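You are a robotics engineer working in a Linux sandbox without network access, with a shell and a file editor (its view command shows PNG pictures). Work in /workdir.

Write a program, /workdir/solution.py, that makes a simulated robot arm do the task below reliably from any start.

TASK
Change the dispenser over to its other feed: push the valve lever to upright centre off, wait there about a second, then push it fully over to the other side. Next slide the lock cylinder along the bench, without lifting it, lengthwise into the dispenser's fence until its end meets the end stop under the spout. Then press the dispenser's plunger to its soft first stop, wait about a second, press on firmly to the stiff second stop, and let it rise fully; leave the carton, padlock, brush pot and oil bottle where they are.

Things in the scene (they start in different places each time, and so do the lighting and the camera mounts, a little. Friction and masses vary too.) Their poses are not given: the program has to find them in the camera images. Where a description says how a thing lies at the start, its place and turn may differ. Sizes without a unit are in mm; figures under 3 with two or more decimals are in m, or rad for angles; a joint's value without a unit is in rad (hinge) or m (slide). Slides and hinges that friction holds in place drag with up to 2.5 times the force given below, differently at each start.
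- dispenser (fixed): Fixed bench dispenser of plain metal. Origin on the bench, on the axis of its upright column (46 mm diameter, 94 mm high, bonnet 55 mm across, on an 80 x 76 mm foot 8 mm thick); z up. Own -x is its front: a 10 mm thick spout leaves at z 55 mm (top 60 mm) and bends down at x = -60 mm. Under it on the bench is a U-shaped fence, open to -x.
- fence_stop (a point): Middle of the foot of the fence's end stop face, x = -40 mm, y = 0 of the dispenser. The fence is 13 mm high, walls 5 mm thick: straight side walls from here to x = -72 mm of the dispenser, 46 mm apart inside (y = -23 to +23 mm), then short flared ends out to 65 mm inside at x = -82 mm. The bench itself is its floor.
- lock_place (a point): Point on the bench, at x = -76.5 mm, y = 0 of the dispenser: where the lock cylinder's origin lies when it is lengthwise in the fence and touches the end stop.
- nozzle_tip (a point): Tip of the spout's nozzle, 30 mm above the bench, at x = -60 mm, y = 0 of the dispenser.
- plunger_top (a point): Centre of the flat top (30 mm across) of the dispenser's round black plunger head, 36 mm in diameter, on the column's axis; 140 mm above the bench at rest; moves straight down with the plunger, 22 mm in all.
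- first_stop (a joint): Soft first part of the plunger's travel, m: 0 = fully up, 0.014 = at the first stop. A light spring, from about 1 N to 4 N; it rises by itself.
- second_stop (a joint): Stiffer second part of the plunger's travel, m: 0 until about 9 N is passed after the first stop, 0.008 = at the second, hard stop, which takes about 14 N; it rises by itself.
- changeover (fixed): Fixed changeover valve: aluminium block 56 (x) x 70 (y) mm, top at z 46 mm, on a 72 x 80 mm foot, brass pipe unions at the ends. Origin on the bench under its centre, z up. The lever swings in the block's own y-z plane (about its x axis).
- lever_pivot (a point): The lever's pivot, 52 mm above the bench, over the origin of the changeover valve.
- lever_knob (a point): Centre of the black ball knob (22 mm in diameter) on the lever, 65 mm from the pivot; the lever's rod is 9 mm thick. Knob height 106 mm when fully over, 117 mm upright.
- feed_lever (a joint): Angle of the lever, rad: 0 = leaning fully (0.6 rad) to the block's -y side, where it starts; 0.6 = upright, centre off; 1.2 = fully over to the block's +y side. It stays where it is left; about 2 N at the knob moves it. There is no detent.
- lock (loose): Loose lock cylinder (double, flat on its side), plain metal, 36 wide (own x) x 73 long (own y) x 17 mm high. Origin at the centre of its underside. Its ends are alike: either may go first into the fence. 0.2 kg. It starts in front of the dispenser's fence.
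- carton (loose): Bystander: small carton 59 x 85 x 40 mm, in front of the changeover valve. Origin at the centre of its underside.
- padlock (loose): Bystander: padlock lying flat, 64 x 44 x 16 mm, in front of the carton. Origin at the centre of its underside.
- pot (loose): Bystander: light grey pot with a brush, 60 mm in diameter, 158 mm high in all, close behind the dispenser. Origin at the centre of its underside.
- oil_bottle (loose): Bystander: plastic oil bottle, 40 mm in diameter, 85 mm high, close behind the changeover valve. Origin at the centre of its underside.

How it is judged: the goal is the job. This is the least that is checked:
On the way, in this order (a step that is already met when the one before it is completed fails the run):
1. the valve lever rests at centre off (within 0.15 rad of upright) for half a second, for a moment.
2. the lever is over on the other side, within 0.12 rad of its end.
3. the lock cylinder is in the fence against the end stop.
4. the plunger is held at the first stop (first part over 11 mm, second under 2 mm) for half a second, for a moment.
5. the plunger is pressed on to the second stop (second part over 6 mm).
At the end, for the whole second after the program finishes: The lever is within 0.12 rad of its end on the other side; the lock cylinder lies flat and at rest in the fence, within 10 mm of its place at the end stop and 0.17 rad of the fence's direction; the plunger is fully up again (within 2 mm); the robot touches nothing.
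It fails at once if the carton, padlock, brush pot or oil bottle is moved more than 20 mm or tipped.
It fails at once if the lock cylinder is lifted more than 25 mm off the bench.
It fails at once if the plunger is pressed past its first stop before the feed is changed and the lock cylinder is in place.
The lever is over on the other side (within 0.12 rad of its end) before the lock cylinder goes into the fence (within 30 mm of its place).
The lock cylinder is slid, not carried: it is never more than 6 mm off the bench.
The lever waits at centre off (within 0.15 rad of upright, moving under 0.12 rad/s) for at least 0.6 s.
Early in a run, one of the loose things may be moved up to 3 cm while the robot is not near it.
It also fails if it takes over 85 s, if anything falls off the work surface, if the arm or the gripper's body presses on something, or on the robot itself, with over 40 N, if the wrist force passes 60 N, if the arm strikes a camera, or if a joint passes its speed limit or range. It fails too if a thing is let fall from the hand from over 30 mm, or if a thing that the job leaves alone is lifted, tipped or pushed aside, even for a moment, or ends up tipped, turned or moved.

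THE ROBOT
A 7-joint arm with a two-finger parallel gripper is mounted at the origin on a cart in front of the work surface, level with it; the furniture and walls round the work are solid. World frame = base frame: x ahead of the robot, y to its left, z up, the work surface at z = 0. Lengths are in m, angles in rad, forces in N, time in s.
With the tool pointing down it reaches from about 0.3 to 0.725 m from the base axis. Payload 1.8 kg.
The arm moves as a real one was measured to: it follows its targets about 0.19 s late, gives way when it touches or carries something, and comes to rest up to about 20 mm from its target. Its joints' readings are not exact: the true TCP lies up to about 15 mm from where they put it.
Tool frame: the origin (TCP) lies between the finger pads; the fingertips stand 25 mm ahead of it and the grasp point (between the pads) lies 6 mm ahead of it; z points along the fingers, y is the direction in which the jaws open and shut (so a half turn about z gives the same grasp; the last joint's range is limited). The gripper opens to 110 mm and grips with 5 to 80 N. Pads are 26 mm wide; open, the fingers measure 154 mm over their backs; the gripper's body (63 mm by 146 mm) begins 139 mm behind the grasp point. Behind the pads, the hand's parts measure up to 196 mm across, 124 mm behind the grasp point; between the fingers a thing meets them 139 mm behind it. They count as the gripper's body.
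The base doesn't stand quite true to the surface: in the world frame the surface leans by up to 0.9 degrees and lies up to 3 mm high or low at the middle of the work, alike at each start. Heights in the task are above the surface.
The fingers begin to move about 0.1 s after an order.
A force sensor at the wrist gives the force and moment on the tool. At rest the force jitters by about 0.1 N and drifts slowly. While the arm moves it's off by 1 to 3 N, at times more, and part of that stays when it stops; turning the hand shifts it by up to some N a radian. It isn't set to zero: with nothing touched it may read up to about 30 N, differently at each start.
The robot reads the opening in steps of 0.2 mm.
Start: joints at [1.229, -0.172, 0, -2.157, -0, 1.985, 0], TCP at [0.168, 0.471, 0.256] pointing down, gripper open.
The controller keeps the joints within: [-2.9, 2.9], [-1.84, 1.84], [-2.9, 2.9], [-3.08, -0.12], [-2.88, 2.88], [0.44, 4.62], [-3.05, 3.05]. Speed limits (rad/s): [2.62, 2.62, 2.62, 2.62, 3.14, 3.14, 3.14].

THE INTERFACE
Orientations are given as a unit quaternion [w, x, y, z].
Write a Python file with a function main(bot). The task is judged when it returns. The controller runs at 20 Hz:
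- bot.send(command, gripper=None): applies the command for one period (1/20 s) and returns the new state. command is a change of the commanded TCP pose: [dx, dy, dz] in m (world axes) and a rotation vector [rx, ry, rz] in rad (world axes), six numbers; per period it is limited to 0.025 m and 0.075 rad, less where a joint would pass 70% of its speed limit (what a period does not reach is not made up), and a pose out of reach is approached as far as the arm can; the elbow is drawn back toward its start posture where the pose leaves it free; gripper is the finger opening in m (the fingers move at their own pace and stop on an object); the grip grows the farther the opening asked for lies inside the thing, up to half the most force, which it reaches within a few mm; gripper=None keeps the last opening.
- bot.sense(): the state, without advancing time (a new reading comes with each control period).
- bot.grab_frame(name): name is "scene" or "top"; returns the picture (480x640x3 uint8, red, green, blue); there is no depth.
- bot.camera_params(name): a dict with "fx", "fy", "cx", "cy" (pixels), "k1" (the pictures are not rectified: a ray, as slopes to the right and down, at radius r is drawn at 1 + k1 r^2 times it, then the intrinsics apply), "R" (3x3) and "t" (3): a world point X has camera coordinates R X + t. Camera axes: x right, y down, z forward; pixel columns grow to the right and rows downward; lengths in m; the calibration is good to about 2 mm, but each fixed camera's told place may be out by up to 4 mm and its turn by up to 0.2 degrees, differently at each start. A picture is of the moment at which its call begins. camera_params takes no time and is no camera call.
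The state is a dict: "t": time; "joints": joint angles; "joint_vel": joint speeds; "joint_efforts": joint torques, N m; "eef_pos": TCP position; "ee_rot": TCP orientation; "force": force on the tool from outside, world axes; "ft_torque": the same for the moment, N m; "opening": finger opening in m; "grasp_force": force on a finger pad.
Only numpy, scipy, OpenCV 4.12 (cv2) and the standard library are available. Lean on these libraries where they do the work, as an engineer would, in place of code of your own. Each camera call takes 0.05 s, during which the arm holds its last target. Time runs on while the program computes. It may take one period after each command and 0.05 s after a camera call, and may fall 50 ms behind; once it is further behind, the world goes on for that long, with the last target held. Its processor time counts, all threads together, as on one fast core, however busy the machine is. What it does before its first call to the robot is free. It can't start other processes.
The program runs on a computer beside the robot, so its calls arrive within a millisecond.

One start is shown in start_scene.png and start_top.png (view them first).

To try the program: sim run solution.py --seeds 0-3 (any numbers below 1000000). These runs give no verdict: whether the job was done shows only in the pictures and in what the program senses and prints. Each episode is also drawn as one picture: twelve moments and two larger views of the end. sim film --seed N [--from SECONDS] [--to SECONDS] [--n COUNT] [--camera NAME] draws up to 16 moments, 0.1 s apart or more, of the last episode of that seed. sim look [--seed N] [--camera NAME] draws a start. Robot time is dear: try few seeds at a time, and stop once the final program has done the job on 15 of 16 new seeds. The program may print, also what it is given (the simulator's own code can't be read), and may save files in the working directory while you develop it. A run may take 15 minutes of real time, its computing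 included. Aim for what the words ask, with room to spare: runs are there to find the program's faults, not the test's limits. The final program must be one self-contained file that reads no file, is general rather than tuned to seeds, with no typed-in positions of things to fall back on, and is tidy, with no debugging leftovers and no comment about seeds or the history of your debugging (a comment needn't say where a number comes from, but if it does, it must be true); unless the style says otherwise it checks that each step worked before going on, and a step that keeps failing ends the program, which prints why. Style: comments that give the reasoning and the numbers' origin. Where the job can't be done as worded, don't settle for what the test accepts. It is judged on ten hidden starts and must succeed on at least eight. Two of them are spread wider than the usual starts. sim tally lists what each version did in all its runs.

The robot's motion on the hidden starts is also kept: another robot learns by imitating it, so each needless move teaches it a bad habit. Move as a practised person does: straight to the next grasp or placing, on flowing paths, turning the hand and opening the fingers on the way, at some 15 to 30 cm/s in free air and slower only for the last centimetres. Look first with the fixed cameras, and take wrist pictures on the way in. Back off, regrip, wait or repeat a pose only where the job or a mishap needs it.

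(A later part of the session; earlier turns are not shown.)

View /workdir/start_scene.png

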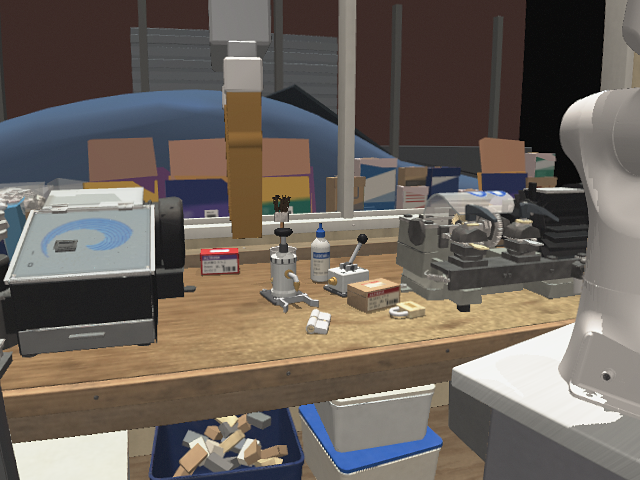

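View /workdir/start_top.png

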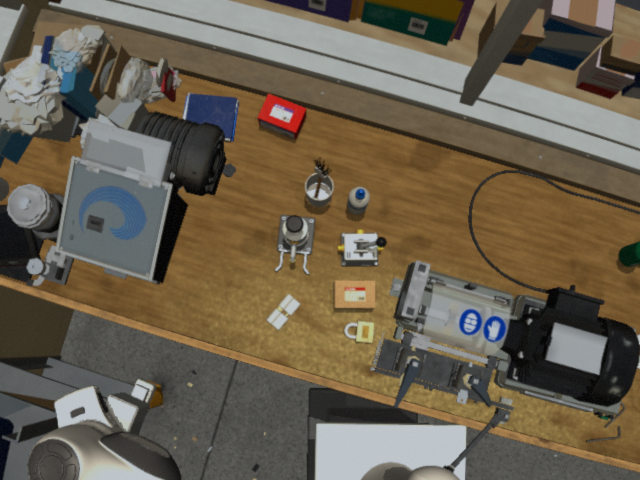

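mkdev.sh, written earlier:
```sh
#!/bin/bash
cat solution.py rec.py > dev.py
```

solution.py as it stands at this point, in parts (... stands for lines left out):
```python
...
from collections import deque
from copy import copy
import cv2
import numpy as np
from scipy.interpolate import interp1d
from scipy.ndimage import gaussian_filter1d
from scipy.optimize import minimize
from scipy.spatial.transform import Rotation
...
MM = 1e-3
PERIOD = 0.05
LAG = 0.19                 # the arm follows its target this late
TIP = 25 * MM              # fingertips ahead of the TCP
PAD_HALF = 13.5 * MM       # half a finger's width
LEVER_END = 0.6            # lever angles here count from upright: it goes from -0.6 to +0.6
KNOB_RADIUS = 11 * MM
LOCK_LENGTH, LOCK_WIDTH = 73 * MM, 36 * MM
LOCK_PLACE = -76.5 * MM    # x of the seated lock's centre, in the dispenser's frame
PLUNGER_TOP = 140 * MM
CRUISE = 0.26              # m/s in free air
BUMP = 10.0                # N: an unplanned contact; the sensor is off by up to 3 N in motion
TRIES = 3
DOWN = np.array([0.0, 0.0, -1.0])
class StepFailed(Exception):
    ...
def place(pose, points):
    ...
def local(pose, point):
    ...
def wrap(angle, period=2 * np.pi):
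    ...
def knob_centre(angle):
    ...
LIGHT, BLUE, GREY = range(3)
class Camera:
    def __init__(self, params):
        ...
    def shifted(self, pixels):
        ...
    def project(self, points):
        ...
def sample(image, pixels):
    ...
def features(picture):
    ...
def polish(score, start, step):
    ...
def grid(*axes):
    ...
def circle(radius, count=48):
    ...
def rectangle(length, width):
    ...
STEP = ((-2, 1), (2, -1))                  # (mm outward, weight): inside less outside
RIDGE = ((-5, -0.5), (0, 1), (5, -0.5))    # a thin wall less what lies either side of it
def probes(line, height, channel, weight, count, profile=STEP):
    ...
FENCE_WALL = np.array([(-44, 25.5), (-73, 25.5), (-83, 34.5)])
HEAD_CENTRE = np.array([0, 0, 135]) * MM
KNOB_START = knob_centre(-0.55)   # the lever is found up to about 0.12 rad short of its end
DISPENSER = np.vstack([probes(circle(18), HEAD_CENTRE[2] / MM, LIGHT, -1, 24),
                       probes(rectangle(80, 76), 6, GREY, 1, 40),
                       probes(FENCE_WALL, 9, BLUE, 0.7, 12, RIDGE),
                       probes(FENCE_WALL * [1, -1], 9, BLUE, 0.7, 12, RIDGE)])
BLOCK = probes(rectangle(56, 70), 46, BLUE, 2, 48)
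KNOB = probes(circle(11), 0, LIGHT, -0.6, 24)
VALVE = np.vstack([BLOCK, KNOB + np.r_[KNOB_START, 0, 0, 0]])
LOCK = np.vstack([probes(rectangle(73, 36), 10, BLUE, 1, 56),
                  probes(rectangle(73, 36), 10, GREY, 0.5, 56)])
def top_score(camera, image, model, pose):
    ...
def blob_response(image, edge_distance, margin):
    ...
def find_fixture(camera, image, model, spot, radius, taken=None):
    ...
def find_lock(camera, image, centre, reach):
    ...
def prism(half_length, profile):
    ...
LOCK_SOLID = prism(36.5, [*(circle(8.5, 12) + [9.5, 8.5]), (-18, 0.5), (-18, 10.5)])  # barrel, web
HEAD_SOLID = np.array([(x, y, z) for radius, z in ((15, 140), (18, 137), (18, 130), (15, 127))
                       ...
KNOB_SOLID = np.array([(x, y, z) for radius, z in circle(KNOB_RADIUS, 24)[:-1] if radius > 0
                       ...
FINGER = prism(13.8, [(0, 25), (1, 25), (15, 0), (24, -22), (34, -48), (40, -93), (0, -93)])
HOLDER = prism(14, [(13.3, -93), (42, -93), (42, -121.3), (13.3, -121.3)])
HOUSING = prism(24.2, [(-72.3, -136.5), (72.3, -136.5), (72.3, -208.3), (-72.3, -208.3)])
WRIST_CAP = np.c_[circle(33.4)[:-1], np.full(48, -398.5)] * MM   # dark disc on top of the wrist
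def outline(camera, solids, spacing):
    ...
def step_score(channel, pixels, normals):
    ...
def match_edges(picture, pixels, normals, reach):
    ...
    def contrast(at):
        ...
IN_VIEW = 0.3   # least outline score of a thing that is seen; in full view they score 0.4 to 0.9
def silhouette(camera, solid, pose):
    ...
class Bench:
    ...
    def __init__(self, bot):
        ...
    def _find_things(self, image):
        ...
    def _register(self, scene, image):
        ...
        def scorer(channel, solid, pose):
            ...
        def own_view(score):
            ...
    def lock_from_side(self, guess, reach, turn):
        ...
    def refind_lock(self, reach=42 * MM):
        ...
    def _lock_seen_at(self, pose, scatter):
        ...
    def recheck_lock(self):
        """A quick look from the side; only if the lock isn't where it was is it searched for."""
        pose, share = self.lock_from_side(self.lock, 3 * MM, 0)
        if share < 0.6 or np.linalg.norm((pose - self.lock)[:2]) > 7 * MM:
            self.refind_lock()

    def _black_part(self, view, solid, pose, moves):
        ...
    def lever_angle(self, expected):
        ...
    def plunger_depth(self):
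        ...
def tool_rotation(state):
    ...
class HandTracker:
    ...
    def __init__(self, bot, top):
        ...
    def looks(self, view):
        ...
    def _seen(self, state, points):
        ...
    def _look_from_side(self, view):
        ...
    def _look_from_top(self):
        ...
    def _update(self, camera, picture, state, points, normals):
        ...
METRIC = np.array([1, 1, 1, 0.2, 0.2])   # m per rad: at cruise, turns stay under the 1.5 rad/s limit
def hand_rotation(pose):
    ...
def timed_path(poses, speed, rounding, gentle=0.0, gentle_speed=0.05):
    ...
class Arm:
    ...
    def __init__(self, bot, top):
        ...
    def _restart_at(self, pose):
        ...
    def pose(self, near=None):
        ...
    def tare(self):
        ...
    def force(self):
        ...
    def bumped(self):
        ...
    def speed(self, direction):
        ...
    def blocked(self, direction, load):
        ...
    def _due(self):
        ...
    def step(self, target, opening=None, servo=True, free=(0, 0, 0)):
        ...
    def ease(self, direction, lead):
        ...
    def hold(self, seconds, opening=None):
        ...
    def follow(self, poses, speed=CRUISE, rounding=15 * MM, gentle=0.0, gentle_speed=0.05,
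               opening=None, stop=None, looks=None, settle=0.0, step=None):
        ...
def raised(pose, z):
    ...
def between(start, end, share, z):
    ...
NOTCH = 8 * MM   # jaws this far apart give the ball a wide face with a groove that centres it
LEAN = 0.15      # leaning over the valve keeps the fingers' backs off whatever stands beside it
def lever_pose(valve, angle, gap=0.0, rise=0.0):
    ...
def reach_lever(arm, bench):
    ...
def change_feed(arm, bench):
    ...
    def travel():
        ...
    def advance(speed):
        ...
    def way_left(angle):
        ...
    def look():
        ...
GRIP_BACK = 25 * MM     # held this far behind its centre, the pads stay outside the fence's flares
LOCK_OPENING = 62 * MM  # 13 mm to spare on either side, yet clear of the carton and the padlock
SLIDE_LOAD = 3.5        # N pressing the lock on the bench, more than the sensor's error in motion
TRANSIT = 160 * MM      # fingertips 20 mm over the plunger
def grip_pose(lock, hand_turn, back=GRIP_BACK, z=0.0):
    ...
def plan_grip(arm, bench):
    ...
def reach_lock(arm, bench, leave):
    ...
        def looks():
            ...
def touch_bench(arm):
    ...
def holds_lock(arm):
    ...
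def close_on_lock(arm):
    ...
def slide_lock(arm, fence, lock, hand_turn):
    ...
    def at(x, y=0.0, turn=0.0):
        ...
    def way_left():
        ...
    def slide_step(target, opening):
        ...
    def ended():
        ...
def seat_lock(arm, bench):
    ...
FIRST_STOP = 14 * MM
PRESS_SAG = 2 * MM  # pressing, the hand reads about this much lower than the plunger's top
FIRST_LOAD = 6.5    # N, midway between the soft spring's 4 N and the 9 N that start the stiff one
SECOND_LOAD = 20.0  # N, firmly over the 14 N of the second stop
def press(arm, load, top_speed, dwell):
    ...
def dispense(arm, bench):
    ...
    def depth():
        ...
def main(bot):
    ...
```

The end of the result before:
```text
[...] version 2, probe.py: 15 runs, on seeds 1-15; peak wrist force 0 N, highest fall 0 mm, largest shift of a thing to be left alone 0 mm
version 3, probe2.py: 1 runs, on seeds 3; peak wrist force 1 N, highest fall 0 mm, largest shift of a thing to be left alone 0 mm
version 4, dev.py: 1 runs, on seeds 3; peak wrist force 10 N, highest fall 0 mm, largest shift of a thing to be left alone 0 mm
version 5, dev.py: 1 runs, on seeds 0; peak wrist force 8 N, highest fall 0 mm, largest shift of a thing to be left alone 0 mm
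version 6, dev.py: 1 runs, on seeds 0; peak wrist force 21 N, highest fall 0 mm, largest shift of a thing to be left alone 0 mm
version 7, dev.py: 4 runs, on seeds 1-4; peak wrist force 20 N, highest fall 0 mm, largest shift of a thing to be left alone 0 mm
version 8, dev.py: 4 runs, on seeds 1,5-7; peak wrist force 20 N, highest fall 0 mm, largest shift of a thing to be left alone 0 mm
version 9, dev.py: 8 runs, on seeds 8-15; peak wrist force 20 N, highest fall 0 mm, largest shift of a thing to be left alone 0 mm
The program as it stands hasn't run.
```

```bash
cd /workdir; cat > mv.py <<'E'
from u import *; import glob, time, solution as S
np.set_printoptions(precision=1,suppress=True,linewidth=200)
rng=np.random.default_rng(0)
class B:
    def camera_params(s,n): return cams[n]
    def grab_frame(s,n): return s.im[n]
for fn in sorted(glob.glob('runs/*.pkl'))[3:]:
    cams,log,pics,_=pickle.load(open(fn,'rb')); b=B(); b.im={n:im for n,st,im in pics[:2]}; be=S.Bench(b); L=be.lock.copy()
    tops=[k for k,p in enumerate(pics) if p[0]=='top' and p[1]['t']>5.5]
    if len(tops)<2: continue
    k=tops[0]; b.im={'top':pics[k][2],'scene':pics[k-1][2]}
    E=[];T=[];Sh=[];E2=[]
    for r in range(8):
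        a=rng.uniform(0,6.3); g=L+[.03*np.cos(a),.03*np.sin(a),rng.uniform(-.35,.35)]
        be.lock=g; t=time.time(); ok=be.refind_lock(); T.append(time.time()-t); E.append(np.r_[np.linalg.norm((be.lock-L)[:2])*1e3,abs(be.lock-L)[2]*57,not ok])
        p,sh=be.lock_from_side(g,.042,.5); E2.append(np.r_[np.linalg.norm((p-L)[:2])*1e3,abs(p-L)[2]*57]); Sh.append(sh)
        g=L+[.012*np.cos(a),.012*np.sin(a),0]; be.lock=g; be.recheck_lock(); E[-1]=np.r_[E[-1],np.linalg.norm((be.lock-L)[:2])*1e3]
    print(fn,'refind',np.max(E,0),'side only',np.max(E2,0),'%.2f'%min(Sh),'t %.2f'%np.mean(T))
E
python3 mv.py
```

```bash
cd /workdir; mkdir -p lk; for s in $(seq 500 539); do f=$(sim look --seed $s --camera top | sed 's/picture: //'); mv $f lk/$s.png; done; cat > lk.py <<'E'
from u import *; import glob, solution as S
np.set_printoptions(precision=2,suppress=True,linewidth=200)
cam=S.Camera(load(3)['top'][0]); O=[]
for fn in sorted(glob.glob('lk/*.png')):
    im=cv2.imread(fn)[...,::-1].copy(); F=S.features(im)
    D,sd=S.find_fixture(cam,F,S.DISPENSER,S.HEAD_CENTRE,.018); V,sv=S.find_fixture(cam,F,S.VALVE,S.KNOB_START,.011,D); L,sl=S.find_lock(cam,F,S.place(D,[-.17,0,0])[0],.09)
    print(fn,D,V,S.local(D,L)*100,'%.2f'%S.wrap(L[2]-D[2],np.pi),np.array([sd,sv,sl]))
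    for m,p in((S.DISPENSER,D),(S.VALVE,V),(S.LOCK,L)):
        for u in cam.project(S.place(p,m[m[:,3:].sum(1)>0,:3])).round().astype(int): im[u[1],u[0]]=(255,0,0)
    O.append(im[130:380,190:430])
save('z.png',np.vstack([np.hstack(O[k:k+8]) for k in range(0,40,8)]))
E
python3 lk.py
```

View /workdir/z.png

```text
runs/20542816.pkl refind [0.4 1.7 0.  0.5] side only [0.4 1.7] 0.90 t 0.22
runs/20561315.pkl refind [0.4 1.2 0.  0.5] side only [0.4 1.2] 0.98 t 0.17
runs/20591838.pkl refind [0.2 0.2 0.  0.2] side only [0.7 0.5] 0.75 t 0.14
runs/20597214.pkl refind [0.4 0.1 0.  0.4] side only [0.6 0.6] 0.83 t 0.13
runs/20774672.pkl refind [0.3 0.4 0.  0.4] side only [0.5 0.8] 0.82 t 0.11
runs/20886418.pkl refind [ 0.2  0.2  0.  12. ] side only [0.4 0.4] 1.01 t 0.10
runs/20889350.pkl refind [0.5 0.5 0.  0.5] side only [0.5 0.5] 0.98 t 0.17
runs/20894166.pkl refind [0.2 0.3 0.  0.2] side only [0.2 1.5] 1.00 t 0.10
runs/21097701.pkl refind [0.3 0.9 0.  0.5] side only [0.3 0.9] 1.01 t 0.12
runs/21160032.pkl refind [0.3 0.5 0.  0.3] side only [0.3 0.5] 0.88 t 0.12
runs/21200814.pkl refind [0.2 0.2 0.  0.2] side only [0.5 1. ] 0.96 t 0.09
runs/21219939.pkl refind [1.  0.3 0.  1.2] side only [1.  0.3] 0.84 t 0.14
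runs/21246197.pkl refind [0.2 0.2 0.  0.1] side only [0.7 0.5] 1.00 t 0.11
runs/21275325.pkl refind [0.7 1.  0.  0.6] side only [0.7 1. ] 0.73 t 0.14
runs/21371973.pkl refind [ 0.7  1.1  0.  12. ] side only [0.7 1.1] 1.02 t 0.17
```

```text
lk/500.png [ 0.61  0.26 -0.15] [ 0.63  0.09 -0.16] [-16.03   2.67] 0.06 [1.79 1.25 0.8 ]
lk/501.png [ 0.58  0.02 -0.07] [0.54 0.21 0.14] [-15.81   2.56] -0.22 [1.88 1.24 0.79]
lk/502.png [ 0.51  0.24 -0.11] [ 0.59  0.05 -0.07] [-16.28  -0.48] -0.64 [2.12 1.46 0.81]
lk/503.png [ 0.59  0.29 -0.09] [ 0.55  0.04 -0.52] [-15.96   0.85] -0.76 [1.96 1.38 0.86]
lk/504.png [ 0.59  0.32 -0.03] [0.48 0.11 0.12] [-15.01   1.02] 0.24 [1.95 1.42 0.89]
lk/505.png [0.6  0.28 0.04] [ 0.52  0.16 -0.37] [-15.2    3.24] -0.48 [2.03 1.45 0.78]
lk/506.png [ 0.59  0.06 -0.18] [ 0.55  0.19 -0.64] [-15.7    0.28] -0.24 [1.81 1.34 0.86]
lk/507.png [ 0.58  0.11 -0.1 ] [ 0.58  0.29 -0.47] [-15.18   3.09] -0.17 [1.93 1.31 0.78]
lk/508.png [ 0.6   0.28 -0.22] [ 0.52  0.12 -0.04] [-16.29   2.04] -0.74 [1.95 1.32 0.86]
lk/509.png [ 0.56  0.32 -0.06] [ 0.52  0.17 -0.14] [-16.16  -0.81] 0.36 [2.15 1.46 0.81]
lk/510.png [ 0.6   0.02 -0.09] [0.46 0.29 0.67] [-16.99   3.4 ] 0.13 [1.58 1.12 0.77]
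lk/511.png [0.57 0.19 0.03] [0.48 0.31 0.  ] [-15.8    2.38] -0.56 [2.11 1.38 0.85]
lk/512.png [ 0.53  0.2  -0.17] [ 0.6   0.3  -0.39] [-15.18  -1.53] 0.79 [1.88 1.31 0.78]
lk/513.png [ 0.49  0.34 -0.14] [ 0.65  0.05 -0.13] [-15.82  -3.13] 0.36 [1.54 1.23 0.82]
lk/514.png [ 0.59  0.23 -0.12] [ 0.48  0.36 -0.2 ] [-15.37   1.83] 0.02 [1.84 1.19 0.72]
lk/515.png [0.6  0.26 0.05] [ 0.61  0.08 -0.31] [-16.26  -0.93] 0.62 [1.98 1.44 0.82]
lk/516.png [ 0.5   0.26 -0.11] [ 0.64  0.09 -0.03] [-15.38  -0.58] -0.57 [1.88 1.44 0.8 ]
lk/517.png [ 0.57  0.3  -0.21] [ 0.64  0.08 -0.55] [-16.42   0.9 ] -0.41 [2.06 1.25 0.8 ]
lk/518.png [ 0.57  0.2  -0.01] [0.46 0.31 0.17] [-15.04  -1.89] 0.16 [1.89 1.35 0.86]
lk/519.png [ 0.55  0.18 -0.1 ] [ 0.59  0.28 -0.28] [-15.55  -2.29] 0.49 [1.51 1.08 0.75]
lk/520.png [ 0.56  0.07 -0.14] [ 0.58  0.27 -0.33] [-17.38  -0.4 ] -0.64 [1.88 1.32 0.79]
lk/521.png [ 0.55  0.23 -0.22] [ 0.57  0.03 -0.67] [-15.29  -1.53] -0.09 [1.86 1.28 0.82]
lk/522.png [ 0.49  0.21 -0.18] [ 0.54  0.05 -0.31] [-15.22   3.41] 0.58 [2.   1.29 0.8 ]
lk/523.png [ 0.54  0.22 -0.06] [ 0.62  0.03 -0.29] [-15.25  -3.04] -0.02 [1.8  1.24 0.77]
lk/524.png [ 0.58  0.29 -0.21] [0.61 0.12 0.31] [-16.04  -3.08] -0.44 [2.06 1.57 0.82]
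lk/525.png [ 0.55  0.21 -0.21] [ 0.61  0.06 -0.3 ] [-16.16   1.51] -0.49 [2.01 1.36 0.83]
lk/526.png [0.62 0.07 0.01] [0.56 0.25 0.23] [-16.34   3.47] 0.61 [1.65 1.23 0.73]
lk/527.png [ 0.54  0.32 -0.12] [ 0.55  0.02 -0.29] [-16.1   -1.63] 0.17 [1.82 1.54 0.75]
lk/528.png [ 0.66  0.18 -0.21] [ 0.58  0.33 -0.37] [-16.23   0.18] -0.20 [1.87 1.21 0.86]
lk/529.png [ 0.57  0.17 -0.16] [ 0.57  0.34 -0.15] [-16.27   2.56] -0.41 [1.99 1.13 0.8 ]
lk/530.png [ 0.61  0.29 -0.1 ] [0.56 0.09 0.03] [-16.3   -2.43] 0.84 [1.69 1.21 0.78]
lk/531.png [ 0.61  0.18 -0.03] [0.52 0.31 0.39] [-15.87  -1.28] 0.83 [2.   1.4  0.82]
lk/532.png [0.59 0.08 0.04] [ 0.55  0.33 -0.25] [-15.93   0.1 ] -0.53 [1.85 1.21 0.8 ]
lk/533.png [ 0.58  0.16 -0.17] [0.47 0.33 0.07] [-16.63   1.88] 0.51 [1.79 1.08 0.79]
lk/534.png [0.57 0.06 0.07] [ 0.49  0.32 -0.29] [-17.06   1.65] 0.48 [1.73 1.05 0.72]
lk/535.png [ 0.55  0.16 -0.05] [ 0.53  0.35 -0.08] [-16.34  -1.99] -0.34 [1.74 1.21 0.78]
lk/536.png [0.57 0.24 0.01] [0.61 0.13 0.08] [-15.86  -3.43] 0.35 [2.07 1.47 0.83]
lk/537.png [ 0.56  0.1  -0.06] [ 0.66  0.21 -0.15] [-15.68  -2.02] 0.51 [1.72 1.16 0.8 ]
lk/538.png [ 0.63  0.03 -0.23] [ 0.53  0.26 -0.01] [-15.29  -1.9 ] 0.07 [1.73 1.16 0.7 ]
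lk/539.png [ 0.59  0.26 -0.2 ] [ 0.53  0.06 -0.74] [-16.19  -2.58] -0.67 [2.04 1.55 0.87]
```

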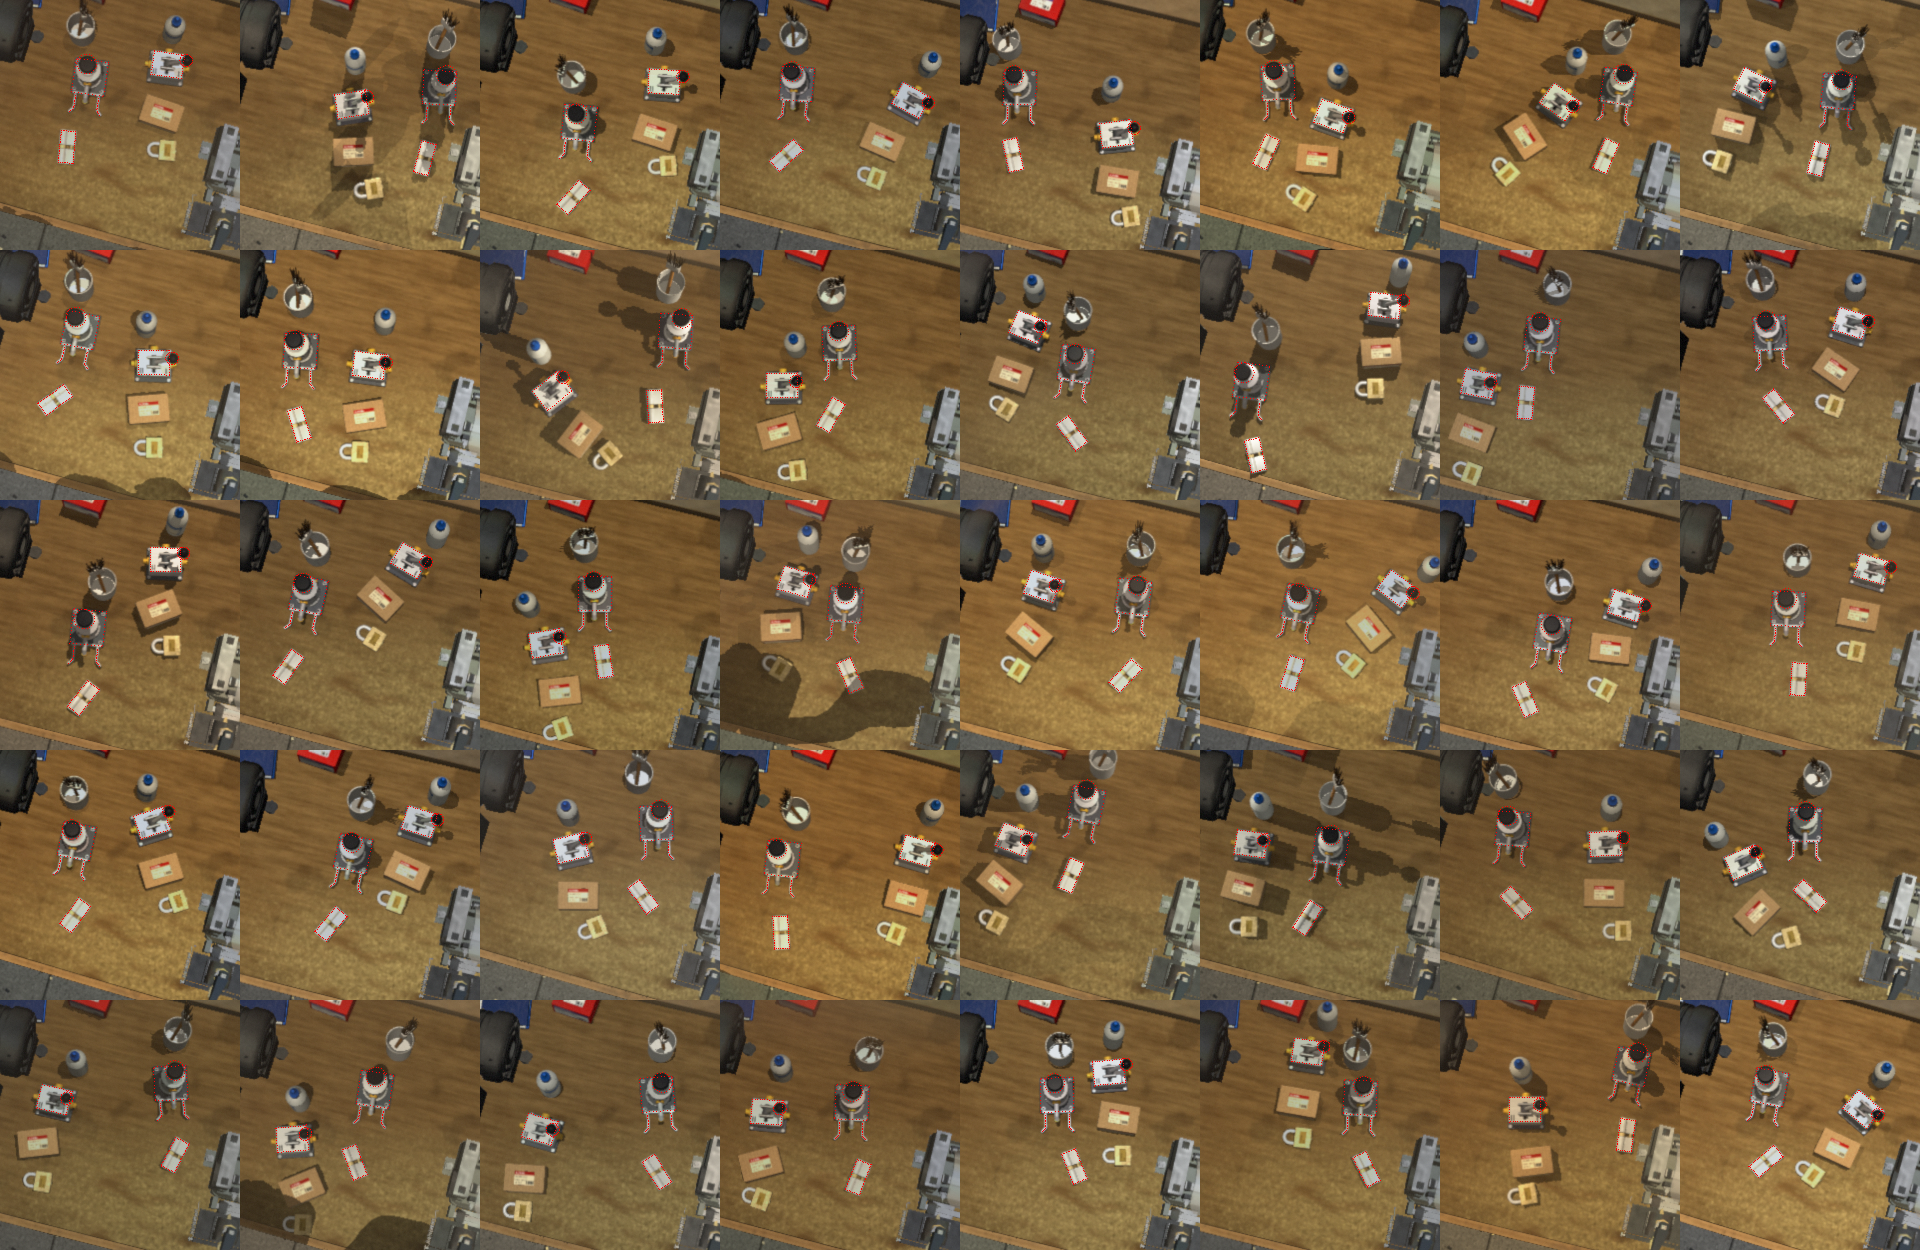

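```bash
cd /workdir; cat > e6.py <<'E'
exec(open('ed.py').read())
rep("self.lock_from_side(self.lock, 3 * MM, 0)","self.lock_from_side(self.lock, 15 * MM, 0)")
rep("> 7 * MM:\n            self.refind","> 5 * MM:\n            self.refind")
done()
E
python3 e6.py; ./mkdev.sh; python3 mv.py | cut -c1-60 | awk '{print $1,$6,$7}' | tr '\n' ' '; sim run dev.py --seeds 9,501,510,512,519,539 | tee o2.txt
```

```text
runs/20542816.pkl 0.5] side runs/20561315.pkl 0.5] side runs/20591838.pkl 0.2] side runs/20597214.pkl 0.4] side runs/20774672.pkl 0.4] side runs/20886418.pkl 0.2] side runs/20889350.pkl 0.5] side runs/20894166.pkl 0.2] side runs/21097701.pkl 0.5] side runs/21160032.pkl 0.3] side runs/21200814.pkl 0.2] side runs/21219939.pkl 1.2] side runs/21246197.pkl 0.1] side runs/21275325.pkl 0.6] side runs/21371973.pkl 0.6] side seed 9: ran (21.17 s, 0.07 s of it while the program computed)
  peaks (forces smoothed over 0.04 s; joint_speed as a share of its limit): {'wrist_N': 19.89, 'joint_speed': 0.35}
  printed:
    3.8:reach_lever=None err[ -0.917   7.134  -8.469  16.057  17.424 -20.653] lock[0.374 0.21  0.594] | 4.6:lever_angle=-0.42 | 4.7:lever_angle=-0.33 | 4.8:lever_angle=-0.24 | 4.9:lever_angle=-0.16 | 5.3:lever_angle=-0.05 | 7.3:lever_angle=None | 7.4:refind_lock=True [0.374 0.21  0.594] | 10.8:touch_bench=True z0.2 | 11.1:close_on_lock=True 31.9 | 13.3:slide_lock=True [-100.147    0.447] | 17.7:press=True z-14.3 F6.1 | 17.7:plunger_depth=0.014 | 18.7:press=True z-23.4 F19.0 | 19.8:plunger_depth=0.0
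    FILE runs/22048847.pkl
seed 501: ran (36.77 s, 0.32 s of it while the program computed)
  peaks (forces smoothed over 0.04 s; joint_speed as a share of its limit): {'wrist_N': 30.17, 'joint_speed': 0.34}
  printed:
    Stopped: the lock cylinder could not be gripped and slid to the end stop.
    3.4:reach_lever=None err[ -6.709   1.625  -7.101   0.614   5.079 -35.691] lock[0.423 0.062 6.004] | 4.0:lever_angle=-0.37 | 4.1:lever_angle=-0.26 | 4.2:lever_angle=-0.16 | 4.6:lever_angle=0.03 | 6.5:lever_angle=0.61 | 6.5:refind_lock=True [0.423 0.062 6.004] | 10.5:touch_bench=True z-2.7 | 10.8:close_on_lock=True 31.5 | 15.9:slide_lock=False [-133.694    6.097] | 18.5:refind_lock=True [0.469 0.048 5.975] | 21.5:touch_bench=True z-2.5 | 21.8:close_on_lock=True 31.2 | 25.7:slide_lock=False [-138.489    8.858] | 28.1:refind_lock=True [0.467 0.049 6.003] | 31.0:touch_bench=True z-2.1 | 31.3:close_on_lock=True 31.5 | 35.2:slide_lock=False [-138.786    8.514]
    FILE runs/22064687.pkl
seed 510: ran (20.67 s, 0.23 s of it while the program computed)
  peaks (forces smoothed over 0.04 s; joint_speed as a share of its limit): {'wrist_N': 19.74, 'joint_speed': 0.32}
  printed:
    3.2:reach_lever=None err[ -5.217   0.386  -7.549 -10.973  -0.185 -28.789] lock[0.454 0.08  0.025] | 4.0:lever_angle=-0.28 | 4.1:lever_angle=-0.11 | 4.5:lever_angle=0.13 | 6.4:lever_angle=0.61 | 6.4:refind_lock=True [0.454 0.08  0.025] | 10.5:touch_bench=True z-4.2 | 10.8:close_on_lock=True 31.0 | 12.6:slide_lock=True [-102.615   -1.762] | 17.1:press=True z-16.8 F5.9 | 17.1:plunger_depth=0.014 | 18.1:press=True z-26.3 F18.9 | 19.3:plunger_depth=0.0
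    FILE runs/22011878.pkl
seed 512: ran (20.27 s, 0.07 s of it while the program computed)
  peaks (forces smoothed over 0.04 s; joint_speed as a share of its limit): {'wrist_N': 19.99, 'joint_speed': 0.49}
  printed:
    3.1:reach_lever=None err[ -6.235  -0.64   -4.684   4.907  17.626 -17.143] lock[0.383 0.202 0.615] | 3.7:lever_angle=-0.47 | 3.8:lever_angle=-0.42 | 3.9:lever_angle=-0.36 | 4.0:lever_angle=-0.29 | 4.1:lever_angle=-0.21 | 4.2:lever_angle=-0.12 | 4.6:lever_angle=0.04 | 6.5:lever_angle=0.61 | 6.6:refind_lock=True [0.383 0.202 0.615] | 9.7:touch_bench=True z-0.9 | 10.0:close_on_lock=True 31.9 | 12.4:slide_lock=True [-99.421   0.818] | 16.8:press=True z-15.3 F6.6 | 16.8:plunger_depth=0.014 | 17.8:press=True z-24.3 F19.3 | 18.9:plunger_depth=0.0
    FILE runs/22019658.pkl
seed 519: ran (19.95 s)
  peaks (forces smoothed over 0.04 s; joint_speed as a share of its limit): {'wrist_N': 19.94, 'joint_speed': 0.41}
  printed:
    3.1:reach_lever=None err[ -6.662   0.536  -6.198   4.795  10.446 -25.165] lock[0.413 0.167 0.375] | 3.7:lever_angle=-0.43 | 3.8:lever_angle=-0.35 | 3.9:lever_angle=-0.26 | 4.0:lever_angle=-0.18 | 4.4:lever_angle=0.04 | 6.4:lever_angle=0.62 | 6.5:refind_lock=True [0.413 0.167 0.375] | 9.8:touch_bench=True z-2.2 | 10.1:close_on_lock=True 31.7 | 12.1:slide_lock=True [-99.071   0.808] | 16.4:press=True z-16.1 F6.4 | 16.5:plunger_depth=None | 17.4:press=True z-25.2 F18.7 | 18.6:plunger_depth=0.0
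    FILE runs/22108186.pkl
seed 539: ran (21.2 s)
  peaks (forces smoothed over 0.04 s; joint_speed as a share of its limit): {'wrist_N': 18.91, 'joint_speed': 0.29}
  printed:
    3.5:reach_lever=None err[-2.409  7.516 -6.98  10.571 12.006 -3.005] lock[0.446 0.265 5.448] | 4.2:lever_angle=-0.47 | 4.2:lever_angle=-0.41 | 4.3:lever_angle=-0.33 | 4.5:lever_angle=-0.25 | 4.5:lever_angle=-0.15 | 5.0:lever_angle=-0.03 | 6.9:lever_angle=0.6 | 7.0:refind_lock=True [0.446 0.265 5.448] | 10.6:touch_bench=True z-2.1 | 10.8:close_on_lock=True 31.2 | 13.1:slide_lock=True [-100.621   -0.608] | 17.6:press=True z-16.3 F6.7 | 17.7:plunger_depth=0.014 | 18.7:press=True z-25.5 F18.4 | 19.8:plunger_depth=0.0
    FILE runs/22129858.pkl
seed 9 drawn, picture: /workdir/pics/film_42_9.png
seed 501 drawn, picture: /workdir/pics/film_42_501.png
seed 510 drawn, picture: /workdir/pics/film_42_510.png
seed 512 drawn, picture: /workdir/pics/film_42_512.png
seed 519 drawn, picture: /workdir/pics/film_42_519.png
seed 539 drawn, picture: /workdir/pics/film_42_539.png
6 run
```

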